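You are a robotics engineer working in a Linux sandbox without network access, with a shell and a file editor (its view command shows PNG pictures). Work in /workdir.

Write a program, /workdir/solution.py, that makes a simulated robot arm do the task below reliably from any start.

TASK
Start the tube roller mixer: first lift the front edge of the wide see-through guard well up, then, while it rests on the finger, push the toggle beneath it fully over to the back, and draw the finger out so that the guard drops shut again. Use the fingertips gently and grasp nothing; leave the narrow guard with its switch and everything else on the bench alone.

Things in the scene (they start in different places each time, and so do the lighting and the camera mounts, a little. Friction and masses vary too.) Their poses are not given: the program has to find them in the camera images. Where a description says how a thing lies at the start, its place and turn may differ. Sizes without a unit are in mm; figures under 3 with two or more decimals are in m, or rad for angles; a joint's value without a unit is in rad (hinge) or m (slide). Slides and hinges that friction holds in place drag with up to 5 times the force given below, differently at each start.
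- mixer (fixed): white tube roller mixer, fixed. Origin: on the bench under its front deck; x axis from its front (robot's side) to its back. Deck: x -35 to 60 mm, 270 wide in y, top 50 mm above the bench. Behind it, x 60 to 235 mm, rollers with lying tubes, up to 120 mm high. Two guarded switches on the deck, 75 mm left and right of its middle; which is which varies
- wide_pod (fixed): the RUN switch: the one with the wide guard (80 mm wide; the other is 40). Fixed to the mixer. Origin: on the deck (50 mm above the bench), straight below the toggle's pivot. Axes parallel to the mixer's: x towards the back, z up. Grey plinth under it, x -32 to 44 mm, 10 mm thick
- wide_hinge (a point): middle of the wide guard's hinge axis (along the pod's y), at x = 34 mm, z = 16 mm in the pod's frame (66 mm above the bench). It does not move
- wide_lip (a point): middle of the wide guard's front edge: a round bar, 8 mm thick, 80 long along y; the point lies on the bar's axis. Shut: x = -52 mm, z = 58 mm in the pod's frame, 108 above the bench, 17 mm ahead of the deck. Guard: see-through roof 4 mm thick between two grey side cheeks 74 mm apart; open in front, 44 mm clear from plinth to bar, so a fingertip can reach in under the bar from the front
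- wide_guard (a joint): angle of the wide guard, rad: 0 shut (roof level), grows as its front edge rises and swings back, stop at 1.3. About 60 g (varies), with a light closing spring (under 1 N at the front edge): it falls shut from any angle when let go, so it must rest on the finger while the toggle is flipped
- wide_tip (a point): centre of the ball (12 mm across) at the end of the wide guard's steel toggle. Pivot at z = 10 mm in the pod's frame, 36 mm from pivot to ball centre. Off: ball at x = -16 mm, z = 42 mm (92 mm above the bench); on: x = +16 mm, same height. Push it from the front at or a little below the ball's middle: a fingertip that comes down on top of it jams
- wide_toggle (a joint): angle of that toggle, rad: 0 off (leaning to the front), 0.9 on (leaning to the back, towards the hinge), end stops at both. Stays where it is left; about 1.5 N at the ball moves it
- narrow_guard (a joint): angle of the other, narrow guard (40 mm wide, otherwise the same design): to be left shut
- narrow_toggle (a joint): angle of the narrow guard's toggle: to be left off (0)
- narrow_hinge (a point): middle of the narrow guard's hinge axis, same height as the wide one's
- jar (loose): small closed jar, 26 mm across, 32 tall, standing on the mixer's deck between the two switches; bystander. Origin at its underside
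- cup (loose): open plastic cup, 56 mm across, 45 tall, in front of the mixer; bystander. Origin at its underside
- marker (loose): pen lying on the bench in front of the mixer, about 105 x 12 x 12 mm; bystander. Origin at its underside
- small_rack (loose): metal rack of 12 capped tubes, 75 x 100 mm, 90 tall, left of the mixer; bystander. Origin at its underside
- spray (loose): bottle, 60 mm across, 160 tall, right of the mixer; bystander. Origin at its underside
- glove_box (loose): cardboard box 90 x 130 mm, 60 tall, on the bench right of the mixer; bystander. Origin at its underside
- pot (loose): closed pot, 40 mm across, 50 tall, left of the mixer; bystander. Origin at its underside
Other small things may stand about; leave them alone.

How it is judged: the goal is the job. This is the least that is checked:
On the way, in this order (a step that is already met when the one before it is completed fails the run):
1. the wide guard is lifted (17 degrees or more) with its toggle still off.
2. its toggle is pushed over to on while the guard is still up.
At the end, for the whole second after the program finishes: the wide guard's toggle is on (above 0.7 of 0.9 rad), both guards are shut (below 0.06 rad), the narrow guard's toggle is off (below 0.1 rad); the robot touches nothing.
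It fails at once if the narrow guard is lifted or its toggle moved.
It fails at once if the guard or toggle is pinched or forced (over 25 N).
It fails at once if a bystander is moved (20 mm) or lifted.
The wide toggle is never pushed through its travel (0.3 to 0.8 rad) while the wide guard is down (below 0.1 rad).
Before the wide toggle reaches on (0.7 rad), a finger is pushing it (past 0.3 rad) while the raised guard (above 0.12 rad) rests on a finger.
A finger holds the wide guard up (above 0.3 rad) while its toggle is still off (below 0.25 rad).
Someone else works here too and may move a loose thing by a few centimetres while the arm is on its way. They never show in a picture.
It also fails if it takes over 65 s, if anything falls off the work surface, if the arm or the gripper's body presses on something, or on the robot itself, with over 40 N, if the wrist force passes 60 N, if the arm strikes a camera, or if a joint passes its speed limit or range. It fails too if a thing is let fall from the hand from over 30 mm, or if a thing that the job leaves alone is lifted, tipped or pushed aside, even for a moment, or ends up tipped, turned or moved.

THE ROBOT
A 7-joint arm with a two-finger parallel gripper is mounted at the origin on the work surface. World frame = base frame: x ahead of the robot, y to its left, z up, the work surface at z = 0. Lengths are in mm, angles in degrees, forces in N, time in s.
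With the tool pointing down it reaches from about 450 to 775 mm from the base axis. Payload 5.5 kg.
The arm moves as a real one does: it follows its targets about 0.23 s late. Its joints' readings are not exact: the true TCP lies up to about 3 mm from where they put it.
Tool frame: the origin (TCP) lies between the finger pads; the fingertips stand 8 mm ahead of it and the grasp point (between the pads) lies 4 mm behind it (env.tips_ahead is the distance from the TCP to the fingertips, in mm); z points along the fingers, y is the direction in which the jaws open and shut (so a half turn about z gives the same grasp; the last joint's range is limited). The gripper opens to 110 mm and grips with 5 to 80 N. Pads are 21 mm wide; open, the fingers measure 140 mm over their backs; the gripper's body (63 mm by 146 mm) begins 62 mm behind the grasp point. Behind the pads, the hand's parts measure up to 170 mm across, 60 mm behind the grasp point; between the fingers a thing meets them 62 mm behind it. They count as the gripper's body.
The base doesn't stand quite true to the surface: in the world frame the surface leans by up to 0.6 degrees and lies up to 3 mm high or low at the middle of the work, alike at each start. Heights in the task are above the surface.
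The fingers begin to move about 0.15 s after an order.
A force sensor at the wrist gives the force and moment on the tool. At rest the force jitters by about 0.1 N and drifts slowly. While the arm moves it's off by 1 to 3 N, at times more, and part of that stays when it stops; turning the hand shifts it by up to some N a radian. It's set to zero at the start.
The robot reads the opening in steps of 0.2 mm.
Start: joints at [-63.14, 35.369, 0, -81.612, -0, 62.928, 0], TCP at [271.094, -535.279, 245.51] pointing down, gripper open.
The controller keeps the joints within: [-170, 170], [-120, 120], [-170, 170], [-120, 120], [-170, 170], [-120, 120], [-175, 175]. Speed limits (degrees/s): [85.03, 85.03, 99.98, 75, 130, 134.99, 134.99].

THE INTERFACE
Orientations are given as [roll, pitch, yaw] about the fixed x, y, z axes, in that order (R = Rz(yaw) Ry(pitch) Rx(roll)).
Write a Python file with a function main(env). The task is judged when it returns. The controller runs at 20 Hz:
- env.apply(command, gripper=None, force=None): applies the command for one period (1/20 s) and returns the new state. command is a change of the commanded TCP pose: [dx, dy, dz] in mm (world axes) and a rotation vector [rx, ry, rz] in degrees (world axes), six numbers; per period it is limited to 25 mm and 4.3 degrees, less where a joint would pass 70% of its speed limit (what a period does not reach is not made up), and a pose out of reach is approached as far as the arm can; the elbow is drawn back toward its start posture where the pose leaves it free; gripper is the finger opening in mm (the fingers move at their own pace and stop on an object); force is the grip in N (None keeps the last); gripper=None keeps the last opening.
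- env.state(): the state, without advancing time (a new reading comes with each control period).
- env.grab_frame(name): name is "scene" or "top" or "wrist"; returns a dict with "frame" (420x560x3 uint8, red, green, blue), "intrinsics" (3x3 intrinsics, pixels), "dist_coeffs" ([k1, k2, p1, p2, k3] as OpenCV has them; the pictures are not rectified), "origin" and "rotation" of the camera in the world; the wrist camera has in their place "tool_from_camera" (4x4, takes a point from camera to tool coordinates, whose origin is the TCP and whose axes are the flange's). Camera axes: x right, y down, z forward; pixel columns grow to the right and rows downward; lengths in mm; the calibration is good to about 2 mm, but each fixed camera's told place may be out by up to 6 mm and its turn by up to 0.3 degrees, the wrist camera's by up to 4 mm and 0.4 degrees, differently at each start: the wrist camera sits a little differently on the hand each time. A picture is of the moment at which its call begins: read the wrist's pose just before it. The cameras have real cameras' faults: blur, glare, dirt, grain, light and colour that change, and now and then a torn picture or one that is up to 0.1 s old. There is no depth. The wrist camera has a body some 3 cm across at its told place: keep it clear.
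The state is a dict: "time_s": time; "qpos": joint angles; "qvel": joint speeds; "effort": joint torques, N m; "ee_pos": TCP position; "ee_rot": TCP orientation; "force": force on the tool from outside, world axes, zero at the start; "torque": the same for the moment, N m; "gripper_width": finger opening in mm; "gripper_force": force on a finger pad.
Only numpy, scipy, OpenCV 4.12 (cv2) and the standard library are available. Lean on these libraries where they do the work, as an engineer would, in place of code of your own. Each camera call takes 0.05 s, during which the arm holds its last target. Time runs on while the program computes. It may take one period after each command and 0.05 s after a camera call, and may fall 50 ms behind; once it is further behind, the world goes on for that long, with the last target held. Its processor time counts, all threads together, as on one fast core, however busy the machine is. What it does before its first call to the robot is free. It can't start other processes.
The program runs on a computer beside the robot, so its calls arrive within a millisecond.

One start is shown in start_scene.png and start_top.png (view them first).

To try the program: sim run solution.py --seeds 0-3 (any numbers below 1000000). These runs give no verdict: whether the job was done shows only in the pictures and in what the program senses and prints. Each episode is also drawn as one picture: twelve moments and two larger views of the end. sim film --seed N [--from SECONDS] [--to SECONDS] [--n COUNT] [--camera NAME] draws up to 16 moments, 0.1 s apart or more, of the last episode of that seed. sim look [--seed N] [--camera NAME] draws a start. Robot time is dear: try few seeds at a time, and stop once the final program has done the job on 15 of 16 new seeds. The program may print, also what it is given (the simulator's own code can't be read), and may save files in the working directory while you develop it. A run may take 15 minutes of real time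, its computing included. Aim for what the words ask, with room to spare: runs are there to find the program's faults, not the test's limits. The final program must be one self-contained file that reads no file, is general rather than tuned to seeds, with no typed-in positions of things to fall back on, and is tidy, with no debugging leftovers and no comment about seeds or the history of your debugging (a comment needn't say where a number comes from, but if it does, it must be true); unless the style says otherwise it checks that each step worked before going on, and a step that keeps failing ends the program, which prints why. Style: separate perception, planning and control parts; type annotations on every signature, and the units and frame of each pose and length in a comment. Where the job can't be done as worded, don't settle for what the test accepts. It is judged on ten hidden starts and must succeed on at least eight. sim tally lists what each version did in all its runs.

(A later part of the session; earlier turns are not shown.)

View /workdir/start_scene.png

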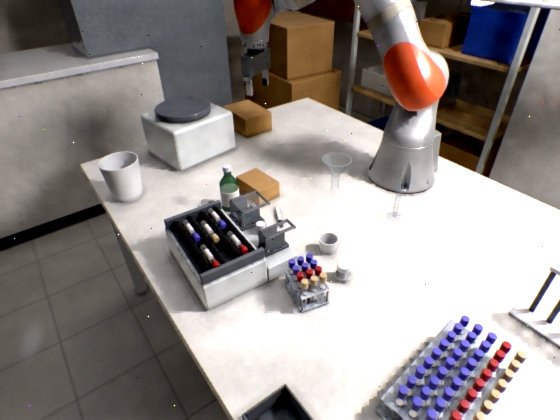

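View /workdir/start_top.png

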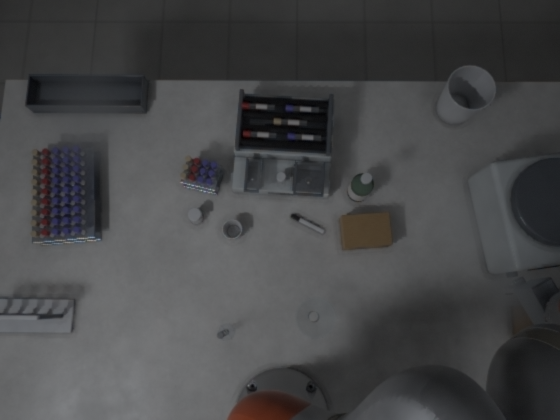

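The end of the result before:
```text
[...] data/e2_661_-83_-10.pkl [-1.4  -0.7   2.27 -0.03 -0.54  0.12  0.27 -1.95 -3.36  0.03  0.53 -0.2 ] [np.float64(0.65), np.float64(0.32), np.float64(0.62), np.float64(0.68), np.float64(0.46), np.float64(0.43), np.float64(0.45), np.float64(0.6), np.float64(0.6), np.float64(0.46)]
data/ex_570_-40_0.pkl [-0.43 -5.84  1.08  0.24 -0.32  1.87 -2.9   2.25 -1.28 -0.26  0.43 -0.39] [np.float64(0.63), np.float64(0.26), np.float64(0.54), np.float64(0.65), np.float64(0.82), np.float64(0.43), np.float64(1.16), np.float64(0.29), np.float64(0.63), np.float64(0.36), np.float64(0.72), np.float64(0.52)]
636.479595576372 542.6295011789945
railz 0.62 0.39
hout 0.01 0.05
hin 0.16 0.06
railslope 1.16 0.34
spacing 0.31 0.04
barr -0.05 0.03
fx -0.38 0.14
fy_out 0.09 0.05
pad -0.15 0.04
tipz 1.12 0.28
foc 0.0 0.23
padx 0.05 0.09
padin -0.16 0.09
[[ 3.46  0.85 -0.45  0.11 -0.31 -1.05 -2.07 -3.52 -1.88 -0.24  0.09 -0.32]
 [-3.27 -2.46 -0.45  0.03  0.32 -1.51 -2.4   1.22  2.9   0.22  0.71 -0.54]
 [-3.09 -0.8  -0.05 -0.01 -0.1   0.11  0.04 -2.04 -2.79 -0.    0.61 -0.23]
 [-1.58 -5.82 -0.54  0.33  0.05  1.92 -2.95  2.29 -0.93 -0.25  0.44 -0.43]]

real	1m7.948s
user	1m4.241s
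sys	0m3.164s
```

```bash
cd /workdir; cat > solution.py <<'E'
"""Start the tube roller mixer: lift the wide guard with the shut fingers, push
its toggle over while the guard rests on them, and let the guard down again.

Lengths are in mm, forces in N, times in s. Angles are in degrees, except those
of the guard and the toggle, which are in rad. A pose `a_from_b` is a 4x4 matrix
that takes points from frame b to frame a. The frames are:
  world   the robot's base
  mixer   on the bench under the deck; x to the back, y to the left, z up
  pod     on the deck below a toggle's pivot; axes as the mixer's
  tool    at the TCP; z along the fingers, y along the jaws' travel
  camera  x right, y down, z forward
"""
from __future__ import annotations

from dataclasses import dataclass, replace
from typing import Any, Callable, Sequence

import cv2
import numpy as np
from scipy.ndimage import gaussian_filter1d
from scipy.optimize import least_squares
from scipy.spatial.transform import Rotation, Slerp

Array = np.ndarray

# ------------------------------------------------------------------ geometry

# The mixer (mm, mixer frame).
DECK_HEIGHT = 50.0
POD_OFFSET = 75.0                        # each switch, to the side of the middle
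BED_CENTRE = 137.0                       # x of the dark roller bed, as seen from above
BED_HALF_SIZE = (77.0, 120.0)            # x, y
BED_HEIGHT = 100.0

# A guarded switch (mm, pod frame; points are x, z).
HINGE = np.array([34.0, 16.0])
LIP = np.array([-52.0, 58.0])            # axis of the guard's front bar, shut
BAR_RADIUS = 4.0
WIDE_HALF, NARROW_HALF = 40.0, 20.0      # half widths of the guards
RAIL_TOP, RAIL_WIDTH = 61.0, 7.0         # the grey rails along the roof's sides
RAIL_SPAN = (-46.0, 26.0)                # x
PIVOT = np.array([0.0, 10.0])
TOGGLE_LENGTH, BALL_RADIUS = 36.0, 6.0
TOGGLE_TRAVEL = 0.9                      # rad

# The hand (mm, tool frame). The fingers' "face" is their side at x = -FINGER_HALF.
FINGER_HALF = 10.5
FINGER_THICKNESS = 15.0                  # pad included
PAD_THICKNESS, PAD_LENGTH = 3.0, 24.0
TIP_AHEAD = 8.0

# The arm (mm).
SHOULDER = np.array([0.0, 0.0, 360.0])   # world frame
WRIST_BEHIND_TCP = 275.5
MIN_WRIST_REACH = 425.0                  # shoulder to wrist; the elbow's limit is at 410


class StepFailed(Exception):
    """A step did not work; the message says why."""


def make_pose(position: Sequence[float], rotation: Array) -> Array:
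    """4x4 pose from a position (mm) and a 3x3 rotation."""
    pose = np.eye(4)
    pose[:3, :3], pose[:3, 3] = rotation, position
    return pose


def euler_pose(position: Sequence[float], rpy: Sequence[float]) -> Array:
    """4x4 pose from a position (mm) and roll, pitch, yaw (degrees)."""
    return make_pose(position, Rotation.from_euler("xyz", rpy, degrees=True).as_matrix())


def nudge(change: Array) -> Array:
    """4x4 pose from a shift (mm) and a rotation vector (degrees), six numbers."""
    return make_pose(change[:3], cv2.Rodrigues(np.radians(change[3:]))[0])


def transform(pose: Array, points: Array) -> Array:
    """Apply a pose to points (..., 3), mm."""
    return points @ pose[:3, :3].T + pose[:3, 3]


def pod_pose(side: int) -> Array:
    """mixer_from_pod of the left (side +1) or right (side -1) switch."""
    return make_pose([0.0, side * POD_OFFSET, DECK_HEIGHT], np.eye(3))


def guard_pose(angle: float) -> Array:
    """Takes points of the shut guard to the guard opened by `angle` rad (pod frame)."""
    hinge = np.array([HINGE[0], 0.0, HINGE[1]])
    turn = Rotation.from_euler("y", angle).as_matrix()
    return make_pose(hinge - turn @ hinge, turn)


def lip_at(angle: float) -> Array:
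    """(x, z) of the front bar's axis (mm, pod frame) with the guard at `angle` rad."""
    return transform(guard_pose(angle), np.array([LIP[0], 0.0, LIP[1]]))[::2]


def ball_at(angle: float) -> Array:
    """(x, z) of the ball's centre (mm, pod frame) with the toggle at `angle` rad."""
    lean = angle - TOGGLE_TRAVEL / 2
    return PIVOT + TOGGLE_LENGTH * np.array([np.sin(lean), np.cos(lean)])


# ---------------------------------------------------------------- perception

EDGE_PIECE = 11.0                        # mm; outlines are matched in pieces this long
EDGE_SIGMA = 0.7                         # px
FAINT_EDGE, CLEAR_EDGE = 0.012, 0.05     # relative change of colour per px
# Expected size of each unknown of the fit: shift (mm) and turn (degrees) of the
# mixer, then of the wrist camera on the hand.
PRIOR_SIGMA = np.array([30, 30, 10, 0.3, 0.3, 5, 3, 3, 3, 0.35, 0.35, 0.35])


@dataclass(frozen=True)
class Picture:
    """A picture with the lens distortion taken out."""
    image: Array                         # float RGB
    intrinsics: Array                    # px

    def project(self, points: Array) -> Array:
        """Pixels of points (..., 3) given in mm in the camera frame."""
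        k = self.intrinsics
        return points[..., :2] / points[..., 2:] * np.diag(k)[:2] + k[:2, 2]


@dataclass(frozen=True)
class WristView(Picture):
    """A wrist picture and where the hand was when it was taken."""
    world_from_tool: Array
    tool_from_camera: Array              # as told
    opening: float                       # of the jaws, mm


@dataclass(frozen=True)
class Estimate:
    """Where the mixer stands and how the wrist camera sits on the hand."""
    rough_pose: Array                    # world_from_mixer according to the top camera
    change: Array                        # corrections, laid out as PRIOR_SIGMA
    side: int                            # of the wide guard: +1 left, -1 right

    def world_from_mixer(self) -> Array:
        return self.rough_pose @ nudge(self.change[:6])

    def world_from_pod(self) -> Array:
        """Pose of the wide guard's pod."""
        return self.world_from_mixer() @ pod_pose(self.side)

    def camera_from_tool(self, view: WristView) -> Array:
        return np.linalg.inv(view.tool_from_camera @ nudge(self.change[6:]))

    def camera_from_mixer(self, view: WristView) -> Array:
        return (self.camera_from_tool(view) @ np.linalg.inv(view.world_from_tool)
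                @ self.world_from_mixer())

    def camera_from_pod(self, view: WristView) -> Array:
        """Pose of the wide guard's pod."""
        return self.camera_from_mixer(view) @ pod_pose(self.side)


@dataclass(frozen=True)
class EdgeMatches:
    """The edges that a picture shows near the pieces of an outline."""
    points: Array                        # middles of the pieces, mm, in the outline's frame
    pixels: Array                        # a pixel on the edge found for each
    normals: Array                       # unit vectors across the edges, in the picture
    weights: Array                       # 0 where no edge was found, 1 for a clear one

    def errors(self, picture: Picture, camera_from_outline: Array) -> Array:
        """Distance (px) of each piece from its edge."""
        seen = picture.project(transform(camera_from_outline, self.points))
        return np.sum((seen - self.pixels) * self.normals, axis=1)


def grab_picture(env: Any, camera: str) -> tuple[Picture, dict[str, Any]]:
    """Median of three frames, against grain and tearing, and the camera's calibration."""
    shots = [env.grab_frame(camera) for _ in range(3)]
    frames = np.stack([shot["frame"] for shot in shots]).astype(np.float32)
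    frames *= frames.mean() / frames.mean(axis=(1, 2, 3), keepdims=True)
    intrinsics = np.asarray(shots[0]["intrinsics"])
    image = cv2.undistort(np.median(frames, axis=0), intrinsics,
                          np.asarray(shots[0]["dist_coeffs"]))
    return Picture(image, intrinsics), shots[0]


def grab_wrist_view(env: Any) -> WristView:
    """Wrist picture; the arm must be at rest."""
    state = env.state()
    picture, told = grab_picture(env, "wrist")
    return WristView(picture.image, picture.intrinsics,
                     euler_pose(state["ee_pos"], state["ee_rot"]),
                     np.asarray(told["tool_from_camera"]), float(state["gripper_width"]))


def sample(image: Array, pixels: Array) -> Array:
    """Interpolated values of an image at pixels (n, ..., 2)."""
    rows = pixels.reshape(len(pixels), -1, 2).astype(np.float32)
    values = cv2.remap(image, rows, None, cv2.INTER_LINEAR, borderMode=cv2.BORDER_REPLICATE)
    return values.reshape(pixels.shape[:-1] + image.shape[2:])


def grid(*axes: Sequence[float]) -> Array:
    """All combinations of the values along the axes, one per row."""
    return np.stack(np.meshgrid(*axes, indexing="ij"), axis=-1).reshape(-1, len(axes))


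def find_bed(picture: Picture, camera_from_world: Array, xs: Array, ys: Array,
             yaws: Array) -> tuple[float, float, float, float]:
    """Contrast, centre x, y (mm, world) and yaw (degrees) of the best dark rectangle
    of the roller bed's size. xs and ys are equally spaced places to search."""
    rim = 20.0                           # mm compared on either side of the outline
    plane = grid(xs, ys, [BED_HEIGHT]).reshape(len(xs), len(ys), 3)
    grey = cv2.GaussianBlur(picture.image.mean(axis=2), (0, 0), 0.8)
    plan = np.log(sample(grey, picture.project(transform(camera_from_world, plane))) + 8.0)
    step = xs[1] - xs[0]
    cells = int((np.hypot(*BED_HALF_SIZE) + 1.5 * rim) / step)
    ticks = np.arange(-cells, cells + 1) * step
    offsets = grid(ticks, ticks, [0.0]).reshape(len(ticks), len(ticks), 3)
    candidates = []
    for yaw in yaws:
        local = transform(euler_pose([0, 0, 0], [0, 0, -yaw]), offsets)[..., :2]
        beyond = np.max(np.abs(local) - BED_HALF_SIZE, axis=-1)
        inside, outside = (beyond < 0) & (beyond > -rim), (beyond >= 0) & (beyond < rim)
        kernel = (outside / outside.sum() - inside / inside.sum()).astype(np.float32)
        response = cv2.filter2D(plan, -1, kernel, borderType=cv2.BORDER_REPLICATE)
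        _, contrast, _, (column, row) = cv2.minMaxLoc(response)
        candidates.append((contrast, xs[row], ys[column], yaw))
    return max(candidates)


def find_mixer(env: Any) -> Array:
    """Rough world_from_mixer from the top camera."""
    for _ in range(3):
        picture, told = grab_picture(env, "top")
        camera_from_world = np.linalg.inv(euler_pose(told["origin"], told["rotation"]))
        _, x, y, yaw = find_bed(picture, camera_from_world, np.arange(400.0, 1050.0, 6.0),
                                np.arange(-550.0, 550.0, 6.0), np.arange(-80.0, 81.0, 5.0))
        near = np.arange(-190.0, 191.0, 2.5)
        contrast, x, y, yaw = find_bed(picture, camera_from_world, x + near, y + near,
                                       yaw + np.arange(-5.0, 5.1, 1.0))
        if contrast > 0.3:
            return euler_pose([x, y, 0], [0, 0, yaw]) @ make_pose([-BED_CENTRE, 0, 0], np.eye(3))
    raise StepFailed("the top camera does not show the mixer's roller bed")


def cut(start: Sequence[float], end: Sequence[float]) -> Array:
    """A line as pieces (n, 2 ends, 3), mm."""
    count = max(1, round(float(np.linalg.norm(np.subtract(end, start))) / EDGE_PIECE))
    knots = np.linspace(start, end, count + 1)
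    return np.stack([knots[:-1], knots[1:]], axis=1)


def hides_side(edge_y: float, outward: int, eye: Array) -> bool:
    """Whether the side wall under an edge at edge_y, facing `outward` along y, is
    (nearly) hidden from the eye, so that the edge shows as one clean line. mm."""
    return bool((edge_y - eye[1]) * outward > -5.0)


def guard_outline(half_width: float, camera_from_guard: Array) -> Array:
    """Pieces of a guard's bar and rails (mm, pod frame with the guard shut)."""
    eye = np.linalg.inv(camera_from_guard)[:3, 3]
    sight = (LIP - eye[::2]) / np.linalg.norm(LIP - eye[::2])
    across = BAR_RADIUS * np.array([-sight[1], sight[0]])
    lines = []
    for (x, z), y in ((LIP - across, half_width - 2), (LIP + across, half_width - RAIL_WIDTH - 2)):
        lines.append(cut([x, -y, z], [x, y, z]))
    for sign in (-1, 1):
        for y, outward in ((sign * half_width, sign), (sign * (half_width - RAIL_WIDTH), -sign)):
            if hides_side(y, outward, eye):
                lines.append(cut([RAIL_SPAN[0], y, RAIL_TOP], [RAIL_SPAN[1], y, RAIL_TOP]))
    return np.concatenate(lines)


def mixer_outline(side: int, camera_from_mixer: Array) -> Array:
    """Pieces of both shut guards (mm, mixer frame), the wide one on `side`."""
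    pods = ((WIDE_HALF, pod_pose(side)), (NARROW_HALF, pod_pose(-side)))
    return np.concatenate([transform(pod, guard_outline(half, camera_from_mixer @ pod))
                           for half, pod in pods])


def finger_outline(opening: float) -> Array:
    """Pieces of the fingers and their black pads (mm, tool frame)."""
    face, tip = -FINGER_HALF, TIP_AHEAD
    pad_start, pad_end = tip - 2, tip - PAD_LENGTH + 2
    lines = []
    for sign in (-1, 1):
        inner, seam, back = sign * (opening / 2 + np.array([0, PAD_THICKNESS, FINGER_THICKNESS]))
        lines += [cut([face, seam + 2 * sign, tip], [face, back - sign, tip]),
                  cut([face, back, pad_start], [face, back, -30.0]),
                  cut([face, seam, pad_start], [face, seam, pad_end])]
        if opening > 2 * FINGER_THICKNESS:
            lines += [cut([face + 2, inner, tip], [-face - 2, inner, tip]),
                      cut([-face, inner, pad_start], [-face, inner, pad_end])]
        else:
            lines.append(cut([face, 0.0, tip], [face, seam - sign, tip]))
    return np.concatenate(lines)


def outline_scores(picture: Picture, outlines: Array) -> Array:
    """How well each of many outlines (m, n, 2, 3; mm, camera frame) lies on edges, 0 to 1."""
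    smooth = cv2.GaussianBlur(picture.image, (0, 0), 1.5)
    smooth /= cv2.blur(smooth.mean(axis=2), (25, 25))[..., None] + 10.0
    slope_x, slope_y = (cv2.Sobel(smooth, -1, dx, 1 - dx, scale=1 / 8) for dx in (1, 0))
    ends = picture.project(outlines).astype(np.float32)
    start, along = ends[:, :, 0], ends[:, :, 1] - ends[:, :, 0]
    unit = along / np.linalg.norm(along, axis=-1, keepdims=True)
    spots = [start + share * along for share in (1 / 6, 1 / 2, 5 / 6)]
    across = sum(sample(slope_y, spot) * unit[..., :1] - sample(slope_x, spot) * unit[..., 1:]
                 for spot in spots) / len(spots)
    strength = np.linalg.norm(across, axis=-1)
    return np.mean(strength / (strength + 0.03), axis=1)


def match_edges(picture: Picture, outline: Array, camera_from_outline: Array,
                reach: float) -> EdgeMatches:
    """Look up to `reach` px to either side of each piece for a colour edge."""
    ends = picture.project(transform(camera_from_outline, outline))
    height, width = picture.image.shape[:2]
    margin = reach + 5
    shown = np.all((ends > margin) & (ends < [width - margin, height - margin]), axis=(1, 2))
    along = ends[:, 1] - ends[:, 0]
    normals = along[:, ::-1] * [-1, 1] / np.linalg.norm(along, axis=1, keepdims=True)
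    step = 0.5
    offsets = np.arange(-reach - 3, reach + 3.01, step)
    spine = np.linspace(ends[:, 0], ends[:, 1], 12, axis=1)
    strip = spine[:, :, None] + normals[:, None, None] * offsets[:, None]
    profiles = sample(picture.image, strip).mean(axis=1)
    profiles /= profiles.mean(axis=(1, 2), keepdims=True) + 10.0
    slope = np.linalg.norm(gaussian_filter1d(profiles, 1.6, axis=1, order=1), axis=2) / step
    before, middle, after, offsets = slope[:, :-2], slope[:, 1:-1], slope[:, 2:], offsets[1:-1]
    peaks = (middle > before) & (middle >= after) & (np.abs(offsets) <= reach)
    index = np.argmax(peaks * middle * np.exp(-0.5 * (offsets / (0.6 * reach)) ** 2), axis=1)
    before, middle, after, is_peak = (a[np.arange(len(index)), index]
                                      for a in (before, middle, after, peaks))
    found = shown & is_peak & (middle > FAINT_EDGE)
    curvature = np.where(found, before - 2 * middle + after, -1.0)
    offset = offsets[index] + step / 2 * (before - after) / curvature
    weights = found * np.minimum(1.0, middle / CLEAR_EDGE)
    pixels = ends.mean(axis=1) + normals * offset[:, None]
    return EdgeMatches(outline.mean(axis=1)[shown], pixels[shown], normals[shown], weights[shown])


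def edge_support(picture: Picture, outline: Array, camera_from_outline: Array) -> float:
    """Share of the outline's pieces in view that have an edge within 1.5 px."""
    matches = match_edges(picture, outline, camera_from_outline, 4.0)
    close = np.abs(matches.errors(picture, camera_from_outline)) < 1.5
    return float(np.sum(close & (matches.weights > 0)) / max(len(close), 1))


def seat_camera(estimate: Estimate, view: WristView) -> Estimate:
    """Search for the shift of the wrist camera that puts the fingers where they show."""
    shifts = grid(*[np.arange(-6.0, 6.1, 1.0)] * 3)
    outline = transform(np.linalg.inv(view.tool_from_camera), finger_outline(view.opening))
    change = estimate.change.copy()
    change[6:9] = shifts[np.argmax(outline_scores(view, outline - shifts[:, None, None]))]
    return replace(estimate, change=change)


def search_guards(estimate: Estimate, view: WristView) -> Estimate:
    """Search around the rough pose for the one that puts the guards where they show."""
    camera_from_mixer = estimate.camera_from_mixer(view)
    outline = mixer_outline(estimate.side, camera_from_mixer)
    sideways = np.arange(-18.0, 18.1, 2.0)
    shifts = grid(sideways, sideways, [-4.0, 0.0, 4.0])
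    seen_shifts = (shifts @ camera_from_mixer[:3, :3].T)[:, None, None].astype(np.float32)
    candidates = []
    for yaw in np.arange(-3.6, 3.7, 1.2):
        turned = transform(camera_from_mixer @ euler_pose([0, 0, 0], [0, 0, yaw]), outline)
        scores = outline_scores(view, turned.astype(np.float32) + seen_shifts)
        candidates.append((scores.max(), *shifts[np.argmax(scores)], 0.0, 0.0, yaw))
    return replace(estimate, change=np.r_[max(candidates)[1:], estimate.change[6:]])


def refine(estimate: Estimate, views: Sequence[WristView]) -> Estimate:
    """Fit the mixer's pose and the camera's seat to the guards and fingers in all views."""
    def residuals(change: Array) -> Array:
        trial = replace(estimate, change=change)
        parts = [change / PRIOR_SIGMA]
        for view, guards, fingers in matched:
            for matches, pose in ((guards, trial.camera_from_mixer(view)),
                                  (fingers, trial.camera_from_tool(view))):
                error = matches.errors(view, pose) / EDGE_SIGMA
                # Cauchy loss on the edges only, so that the priors keep their full pull.
                parts.append(matches.weights * np.sign(error) * np.sqrt(np.log1p(error ** 2)))
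        return np.concatenate(parts)

    for reach in (6.0, 4.0, 2.5):
        matched = []
        for view in views:
            mixer, tool = estimate.camera_from_mixer(view), estimate.camera_from_tool(view)
            matched.append((view,
                            match_edges(view, mixer_outline(estimate.side, mixer), mixer, reach),
                            match_edges(view, finger_outline(view.opening), tool, reach)))
        fit = least_squares(residuals, estimate.change, method="lm", ftol=1e-4, max_nfev=200)
        estimate = replace(estimate, change=fit.x)
    return estimate


def guard_support(estimate: Estimate, views: Sequence[WristView]) -> float:
    """Share of the two guards' outlines that the views bear out."""
    poses = [estimate.camera_from_mixer(view) for view in views]
    return float(np.mean([edge_support(view, mixer_outline(estimate.side, pose), pose)
                          for view, pose in zip(views, poses)]))


def finger_support(estimate: Estimate, views: Sequence[WristView]) -> float:
    """Share of the fingers' outlines that the views bear out."""
    return float(np.mean([edge_support(view, finger_outline(view.opening),
                                       estimate.camera_from_tool(view)) for view in views]))


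def identify_guards(rough_pose: Array, views: Sequence[WristView]) -> Estimate:
    """Fit the mixer with the wide guard on either side and keep the clearly better fit.
    The first view must show the open fingers and both guards."""
    seated = seat_camera(Estimate(rough_pose, np.zeros(12), 1), views[0])
    fits = [refine(search_guards(replace(seated, side=side), views[0]), views) for side in (1, -1)]
    left, right = (guard_support(fit, views) for fit in fits)
    print(f"outline support with the wide guard on the left {left:.2f}, on the right {right:.2f}")
    if max(left, right) < 0.5 or abs(left - right) < 0.1:
        raise StepFailed("cannot tell the wide guard from the narrow one")
    return fits[0] if left > right else fits[1]


def measure_guard_angle(estimate: Estimate, view: WristView) -> float:
    """Angle (rad) at which the wide guard's outline best fits the view."""
    angles = np.arange(-0.04, 1.0, 0.01)
    scores = []
    for angle in angles:
        pose = estimate.camera_from_pod(view) @ guard_pose(angle)
        matches = match_edges(view, guard_outline(WIDE_HALF, pose), pose, 3.0)
        closeness = np.exp(-0.5 * (matches.errors(view, pose) / 1.5) ** 2)
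        scores.append(np.sum(matches.weights * closeness) / max(len(closeness), 20))
    return float(angles[np.argmax(scores)])


# ------------------------------------------------------------------ planning

TRAVEL_HEIGHT = 300.0                    # mm, TCP above the bench; clears all on it
# Tilts (degrees) lean the hand towards the robot, fingertips leading. The more
# upright the fingers, the higher they hold the guard while their tips are low.
LIFT_TILT, HOLD_TILT, PUSH_TILT = 15.0, 6.0, 14.0
LEAST_TILT = -12.0
LIFT_ANGLE = 0.65                        # rad
BALL_CLEARANCE = 6.0                     # mm
# Height of the fingertips' edge relative to the ball's middle (mm), at off and at
# on. Ending level keeps the raised bar clear of the gripper's body.
PUSH_HEIGHTS = (-4.0, 0.0)


def finger_pose(world_from_frame: Array, point: Sequence[float], tilt: float,
                up_finger: float = 0.0, gap: float = 0.0) -> Array:
    """world_from_tool with the fingers' face turned to the back of the mixer or pod frame
    and `gap` mm short of `point` (mm, in that frame), which lies `up_finger` mm above
    the tips. The tilt (degrees) is lessened as far as the elbow's limit requires."""
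    for trial in np.arange(tilt, LEAST_TILT - 0.01, -0.1):
        sin, cos = np.sin(np.radians(trial)), np.cos(np.radians(trial))
        turn = np.array([[-cos, 0.0, sin], [0.0, 1.0, 0.0], [-sin, 0.0, -cos]])
        in_tool = np.array([-FINGER_HALF - gap, 0.0, TIP_AHEAD - up_finger])
        pose = world_from_frame @ make_pose(point - turn @ in_tool, turn)
        wrist = transform(pose, np.array([0.0, 0.0, -WRIST_BEHIND_TCP]))
        if np.linalg.norm(wrist - SHOULDER) >= MIN_WRIST_REACH:
            return pose
    raise StepFailed("the mixer stands too near the robot's base")


def plan_overviews(world_from_mixer: Array) -> list[Array]:
    """Two world_from_tool poses from which the wrist camera sees both guards."""
    return [finger_pose(world_from_mixer, [-25.0, 0.0, 207.0], 0.0),
            finger_pose(world_from_mixer, [-32.0, 0.0, 165.0], -8.0)]


def plan_travel(start: Array, goal: Array) -> list[Array]:
    """world_from_tool poses: up, round the base at a safe height, and down to the goal."""
    shares = np.linspace(0.0, 1.0, 12)
    turns = Slerp([0, 1], Rotation.from_matrix([start[:3, :3], goal[:3, :3]]))(shares)
    radii = np.linspace(*(np.hypot(p[0, 3], p[1, 3]) for p in (start, goal)), len(shares))
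    bearings = np.linspace(*(np.arctan2(p[1, 3], p[0, 3]) for p in (start, goal)), len(shares))
    return [make_pose([r * np.cos(b), r * np.sin(b), TRAVEL_HEIGHT], turn)
            for r, b, turn in zip(radii, bearings, turns.as_matrix())] + [goal]


@dataclass(frozen=True)
class SwitchPlanner:
    """Poses (world_from_tool) and paths for the shut fingers in the wide pod's midplane."""
    world_from_pod: Array

    def tips_at(self, point: Sequence[float], tilt: float) -> Array:
        """The fingertips' leading edge at (x, z), mm, pod frame."""
        return finger_pose(self.world_from_pod, [point[0], 0.0, point[1]], tilt)

    def at_bar(self, angle: float, up_finger: float, gap: float = 0.0) -> Array:
        """The fingers `gap` mm short of the bar of the guard at `angle` rad, their tips
        `up_finger` mm past it."""
        x, z = lip_at(angle)
        return finger_pose(self.world_from_pod, [x, 0.0, z], LIFT_TILT, up_finger, BAR_RADIUS + gap)

    def inspect(self) -> Array:
        """Above the guard, with the toggle in the wrist camera's view."""
        return self.tips_at(LIP + [5.0, 35.0], -2.0)

    def hover(self) -> Array:
        """Fingertips just above and in front of the bar."""
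        return self.at_bar(0.0, -12.0, gap=8.0)

    def insert(self) -> list[Array]:
        """Down past the bar without touching it."""
        return [self.at_bar(0.0, up, gap) for up, gap in np.linspace([-12, 8], [40, 5], 6)]

    def lift(self) -> list[Array]:
        """Along the bar's arc. The fingers rise a little faster than the bar, so that
        friction helps to open the guard rather than wedging it."""
        return [self.at_bar(*step) for step in np.linspace([0.0, 34.0], [LIFT_ANGLE, 28.0], 14)]

    def reach_toggle(self) -> list[Array]:
        """From the lifted pose down in front of the ball; the guard stays on the fingers."""
        front = ball_at(0.0) + [-BALL_RADIUS - BALL_CLEARANCE, PUSH_HEIGHTS[0]]
        return [self.tips_at(front + [0.0, rise], HOLD_TILT) for rise in (16.0, 0.0)]

    def push(self, start: float, end: float) -> list[Array]:
        """Behind the ball's arc between two toggle angles (rad)."""
        poses = []
        for angle in np.linspace(start, end, 10):
            height = np.interp(angle, [0.0, TOGGLE_TRAVEL], PUSH_HEIGHTS)
            tilt = np.interp(angle, [0.0, TOGGLE_TRAVEL / 2], [HOLD_TILT, PUSH_TILT])
            stop = min(angle, TOGGLE_TRAVEL)
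            beyond = TOGGLE_LENGTH * (angle - stop)
            poses.append(self.tips_at(ball_at(stop) + [beyond - BALL_RADIUS, height], tilt))
        return poses

    def withdraw(self, world_from_tool: Array) -> list[Array]:
        """From the given pose level to the front, which lets the guard down, then up."""
        tips = transform(np.linalg.inv(self.world_from_pod) @ world_from_tool,
                         np.array([-FINGER_HALF, 0.0, TIP_AHEAD]))[::2]
        clear = [LIP[0] - BAR_RADIUS - 8.0, tips[1]]
        return [self.tips_at(point, HOLD_TILT + 4) for point in np.linspace(tips, clear, 8)[1:]]


# ------------------------------------------------------------------- control

PERIOD = 0.05                            # s
TURN_SPEED = 30.0                        # degrees/s
TRAVEL_SPEED, NEAR_SPEED, GUARD_SPEED, PUSH_SPEED, CREEP_SPEED = 250.0, 80.0, 28.0, 12.0, 3.0  # mm/s


class Arm:
    """Follows paths of world_from_tool poses while watching the wrist force."""

    def __init__(self, env: Any) -> None:
        self.env = env
        self.target = self.pose()        # world_from_tool as last commanded
        self.rest_force = self.force()

    def pose(self) -> Array:
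        """Measured world_from_tool."""
        state = self.env.state()
        return euler_pose(state["ee_pos"], state["ee_rot"])

    def force(self) -> Array:
        """Wrist force (N, world axes)."""
        return np.array(self.env.state()["force"])

    def load(self) -> float:
        """Size (N) of the force that has been added since the last tare."""
        return float(np.linalg.norm(self.force() - self.rest_force))

    def tare(self) -> None:
        self.rest_force = self.force()

    def command(self, pose: Array) -> None:
        """Make `pose` the target for one period."""
        turn = Rotation.from_matrix(pose[:3, :3] @ self.target[:3, :3].T)
        self.env.apply(np.r_[pose[:3, 3] - self.target[:3, 3], turn.as_rotvec(degrees=True)])
        self.target = pose

    def shut_fingers(self) -> None:
        """Order the jaws shut; they close during whatever follows."""
        self.env.apply(np.zeros(6), gripper=0.0, force=10.0)

    def settle(self) -> None:
        """Hold the target until the TCP has stopped, for 1.5 s at most."""
        for _ in range(10):
            before = self.pose()[:3, 3]
            for _ in range(3):
                self.command(self.target)
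            if np.linalg.norm(self.pose()[:3, 3] - before) < 0.15:
                return

    def follow(self, path: Sequence[Array], speed: float, limit: float) -> bool:
        """Go through the poses at `speed` mm/s. If the load passes `limit` N, pull the
        target back to where the hand is and return False."""
        poses = np.array([self.target, *path])
        places, turns = poses[:, :3, 3], Rotation.from_matrix(poses[:, :3, :3])
        spans = np.maximum(np.linalg.norm(np.diff(places, axis=0), axis=1) / speed,
                           np.degrees((turns[1:] * turns[:-1].inv()).magnitude()) / TURN_SPEED)
        times = np.r_[0.0, np.cumsum(spans + 1e-6)]
        ramp = int(np.clip(speed / 25.0, 1, 10))          # periods to gain or lose speed
        rates = np.convolve(np.ones(int(times[-1] / PERIOD) + 1), np.ones(ramp))
        clock = np.minimum(np.cumsum(rates) / rates.sum(), 1.0) * times[-1]
        for time, turn in zip(clock, Slerp(times, turns)(clock).as_matrix()):
            self.command(make_pose([np.interp(time, times, axis) for axis in places.T], turn))
            if self.load() > limit:
                self.command(self.pose())
                return False
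        return True

    def move(self, path: Sequence[Array], speed: float, limit: float, doing: str) -> None:
        """Follow a path on which nothing should resist with more than `limit` N."""
        if not self.follow(path, speed, limit):
            raise StepFailed(f"met over {limit:.0f} N while {doing}")

    def go(self, path: Sequence[Array], speed: float) -> None:
        """Follow a path through free space and come to rest at its end. Any motion that
        the controller has dropped on the way is made up."""
        for _ in range(3):
            self.move(path, speed, 12.0, "moving through free space")
            self.settle()
            miss = np.linalg.inv(self.pose()) @ self.target
            if (np.linalg.norm(miss[:3, 3]) < 0.5
                    and np.degrees(Rotation.from_matrix(miss[:3, :3]).magnitude()) < 0.3):
                self.tare()
                return
            self.target, path, speed = self.pose(), path[-1:], NEAR_SPEED
        raise StepFailed("the arm does not reach its target")


# ---------------------------------------------------------------------- task

def look_from(arm: Arm, path: Sequence[Array], speed: float = NEAR_SPEED) -> WristView:
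    """Move through free space and take a wrist picture at the end."""
    arm.go(path, speed)
    return grab_wrist_view(arm.env)


def main(env: Any) -> None:
    arm = Arm(env)
    rough = find_mixer(env)
    high, low = plan_overviews(rough)
    views = [look_from(arm, plan_travel(arm.target, high), TRAVEL_SPEED)]
    arm.shut_fingers()
    arm.go([high],NEAR_SPEED)
    for _ in range(12): arm.command(arm.target)
    views.append(look_from(arm, [low]))
    est = identify_guards(rough, views)
    print(est.change.round(2))
    views.append(look_from(arm, [SwitchPlanner(est.world_from_pod()).inspect()]))
    est = refine(est, views)
    print(est.change.round(2))
    views.append(look_from(arm, [SwitchPlanner(est.world_from_pod()).hover()]))
    est = refine(est, views)
    print(est.change.round(2), guard_support(est, views), finger_support(est, views), [v.opening for v in views])
    plan = SwitchPlanner(est.world_from_pod())
    env.note('est', (est.rough_pose, est.change, est.side))
    try:
        env.note('insert'); arm.move(plan.insert(), 50, 6, "insert")
        env.note('lift'); arm.move(plan.lift(), GUARD_SPEED, 8, "lift")
        arm.settle()
        print('guard', measure_guard_angle(est, grab_wrist_view(env)))
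        env.note('reach'); arm.move(plan.reach_toggle(), GUARD_SPEED, 8, "reach")
        arm.settle()
        print('guard', measure_guard_angle(est, grab_wrist_view(env)))
        env.note('push'); arm.move(plan.push(0, 0.7), PUSH_SPEED, 14, "push")
        env.note('creep'); print(arm.follow(plan.push(0.7, 1.0), CREEP_SPEED, 11))
        env.note('stop'); arm.settle()
        print('guard', measure_guard_angle(est, grab_wrist_view(env)))
    except StepFailed as e:
        print(e)
    env.note('withdraw'); arm.follow(plan.withdraw(arm.target), GUARD_SPEED, 30)
    env.note('out')
    v = look_from(arm, [plan.hover(), views[2].world_from_tool])
    print('guard', measure_guard_angle(est, v))
E
cat > dev/rec.py <<'E'

import pickle as _pk
class _Rec:
    def __init__(s,env): s.e=env; s.log=[]; s.frames=[]; s.notes=[]; s.tips_ahead=env.tips_ahead; s.cmd=np.array(env.state()['ee_pos'])
    def apply(s,c,**k):
        st=s.e.apply(c,**k); s.cmd=s.cmd+c[:3]; s.log.append((st,s.cmd)); return st
    def state(s): return s.e.state()
    def grab_frame(s,n):
        st=s.e.state(); f=s.e.grab_frame(n); s.frames.append((n,st,f)); return f
    def note(s,n,d=None): s.notes.append((s.e.state()['time_s'],n,d))
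_main=main
def main(env):
    np.set_printoptions(precision=2,suppress=True,linewidth=160)
    r=_Rec(env)
    try: _main(r)
    finally:
        k=int(r.frames[0][2]['origin'][0]*1000); print('key',k)
        _pk.dump(dict(log=r.log,frames=r.frames,notes=r.notes),open(f'/workdir/data/run_{k}.pkl','wb'))
E
cat > dev/offl.py <<'E'
import sys,glob,pickle,time; sys.path.insert(0,'.')
from solution import *
np.set_printoptions(precision=2,suppress=True,linewidth=160)
class Fake:
    def __init__(s,st,fr): s.st=st; s.fr=list(fr); s.i=0
    def state(s): return s.st
    def grab_frame(s,n): s.i+=1; return s.fr[(s.i-1)%len(s.fr)]
if __name__=='__main__':
  for f in sorted(glob.glob('data/e2*')):
    d=pickle.load(open(f,'rb')); t=time.process_time()
    rough=find_mixer(Fake(None,[d['top']])); t1=time.process_time()
    V=[grab_wrist_view(Fake(*v)) for v in d['views']]; t2=time.process_time()
    e=identify_guards(rough,[V[0],V[4]]); t3=time.process_time(); print(e.change,e.world_from_pod()[:3,3])
    W=[V[0],V[4],V[2 if e.side>0 else 3]]
    e=refine(e,W); t4=time.process_time(); print(e.change,e.world_from_pod()[:3,3],guard_support(e,W),finger_support(e,W),measure_guard_angle(e,W[2]))
    print('cpu',np.diff([t,t1,t2,t3,t4,time.process_time()]))
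    p=SwitchPlanner(e.world_from_pod()); inv=np.linalg.inv(p.world_from_pod)
    for n,path in [('hover',[p.inspect(),p.hover()]),('insert',p.insert()[-1:]),('lift',p.lift()[::13]),('reach',p.reach_toggle()),('push',p.push(0,1)[::3])]:
        print(n,[(transform(inv@q,np.array([-10.5,0,8]))[::2].round(1).tolist(),round(float(np.degrees(np.arcsin((inv@q)[0,2]))),1)) for q in path])
E
OMP_NUM_THREADS=1 OPENBLAS_NUM_THREADS=1 python3 dev/offl.py
```

```text
outline support with the wide guard on the left 0.96, on the right 0.50
[ 3.14 -2.32  0.97 -0.27 -0.31 -0.2  -1.74 -2.61 -2.79  0.09  0.03 -0.08] [500.63  -8.18  50.61]
[ 2.18 -1.62  0.38  0.08 -0.5  -0.16 -1.79 -4.01 -2.02 -0.47  0.02 -0.23] [499.46  -7.72  50.49] 0.9764934605867798 0.8872180451127819 0.010000000000000009
cpu [0.44 0.43 1.05 0.27 0.22]
hover [([-47.0, 93.0], -2.0), ([-64.0, 70.0], -0.2)]
insert [([-60.9, 18.0], 0.1)]
lift [([-55.3, 23.9], 1.2), ([-7.5, 73.2], 11.2)]
reach [([-27.7, 54.4], 6.0), ([-27.7, 38.4], 6.0)]
push [([-21.7, 38.4], 6.0), ([-10.2, 43.2], 10.4), ([1.7, 44.1], 12.9), ([13.3, 42.4], 14.0)]
outline support with the wide guard on the left 0.67, on the right 0.89
[-3.38 -6.06  1.34 -0.26 -0.04  0.02 -1.51  1.29  2.    0.3   0.53  0.04] [604.88  73.62  51.69]
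[-2.97 -5.61  1.57 -0.11 -0.08  0.3  -2.24  1.85  1.75  0.52  0.72 -0.26] [605.64  73.9   51.71] 0.9151905528717122 0.8759398496240601 -0.009999999999999995
cpu [0.31 0.55 1.12 0.23 0.26]
hover [([-47.0, 93.0], -2.0), ([-66.7, 66.5], 15.0)]
insert [([-50.3, 17.0], 15.0)]
lift [([-47.1, 24.1], 15.0), ([-5.7, 73.4], 15.0)]
reach [([-27.7, 54.4], 6.0), ([-27.7, 38.4], 6.0)]
push [([-21.7, 38.4], 6.0), ([-10.2, 43.2], 11.9), ([1.7, 44.1], 14.0), ([13.3, 42.4], 14.0)]
outline support with the wide guard on the left 0.64, on the right 0.97
[-1.54 -0.73  1.26 -0.18 -0.37 -0.18  0.96 -1.64 -3.25  0.1   0.41  0.11] [ 655.39 -159.78   51.49]
[-1.01 -0.78  1.66  0.05 -0.39 -0.14 -0.15 -1.26 -3.71  0.27  0.75 -0.03] [ 655.9  -160.12   51.59] 0.9216317767042405 1.0 -0.009999999999999995
cpu [0.3  0.57 1.16 0.37 0.26]
hover [([-47.0, 93.0], -2.0), ([-66.7, 66.5], 15.0)]
insert [([-50.3, 17.0], 15.0)]
lift [([-47.1, 24.1], 15.0), ([-5.7, 73.4], 15.0)]
reach [([-27.7, 54.4], 6.0), ([-27.7, 38.4], 6.0)]
push [([-21.7, 38.4], 6.0), ([-10.2, 43.2], 11.9), ([1.7, 44.1], 14.0), ([13.3, 42.4], 14.0)]
```

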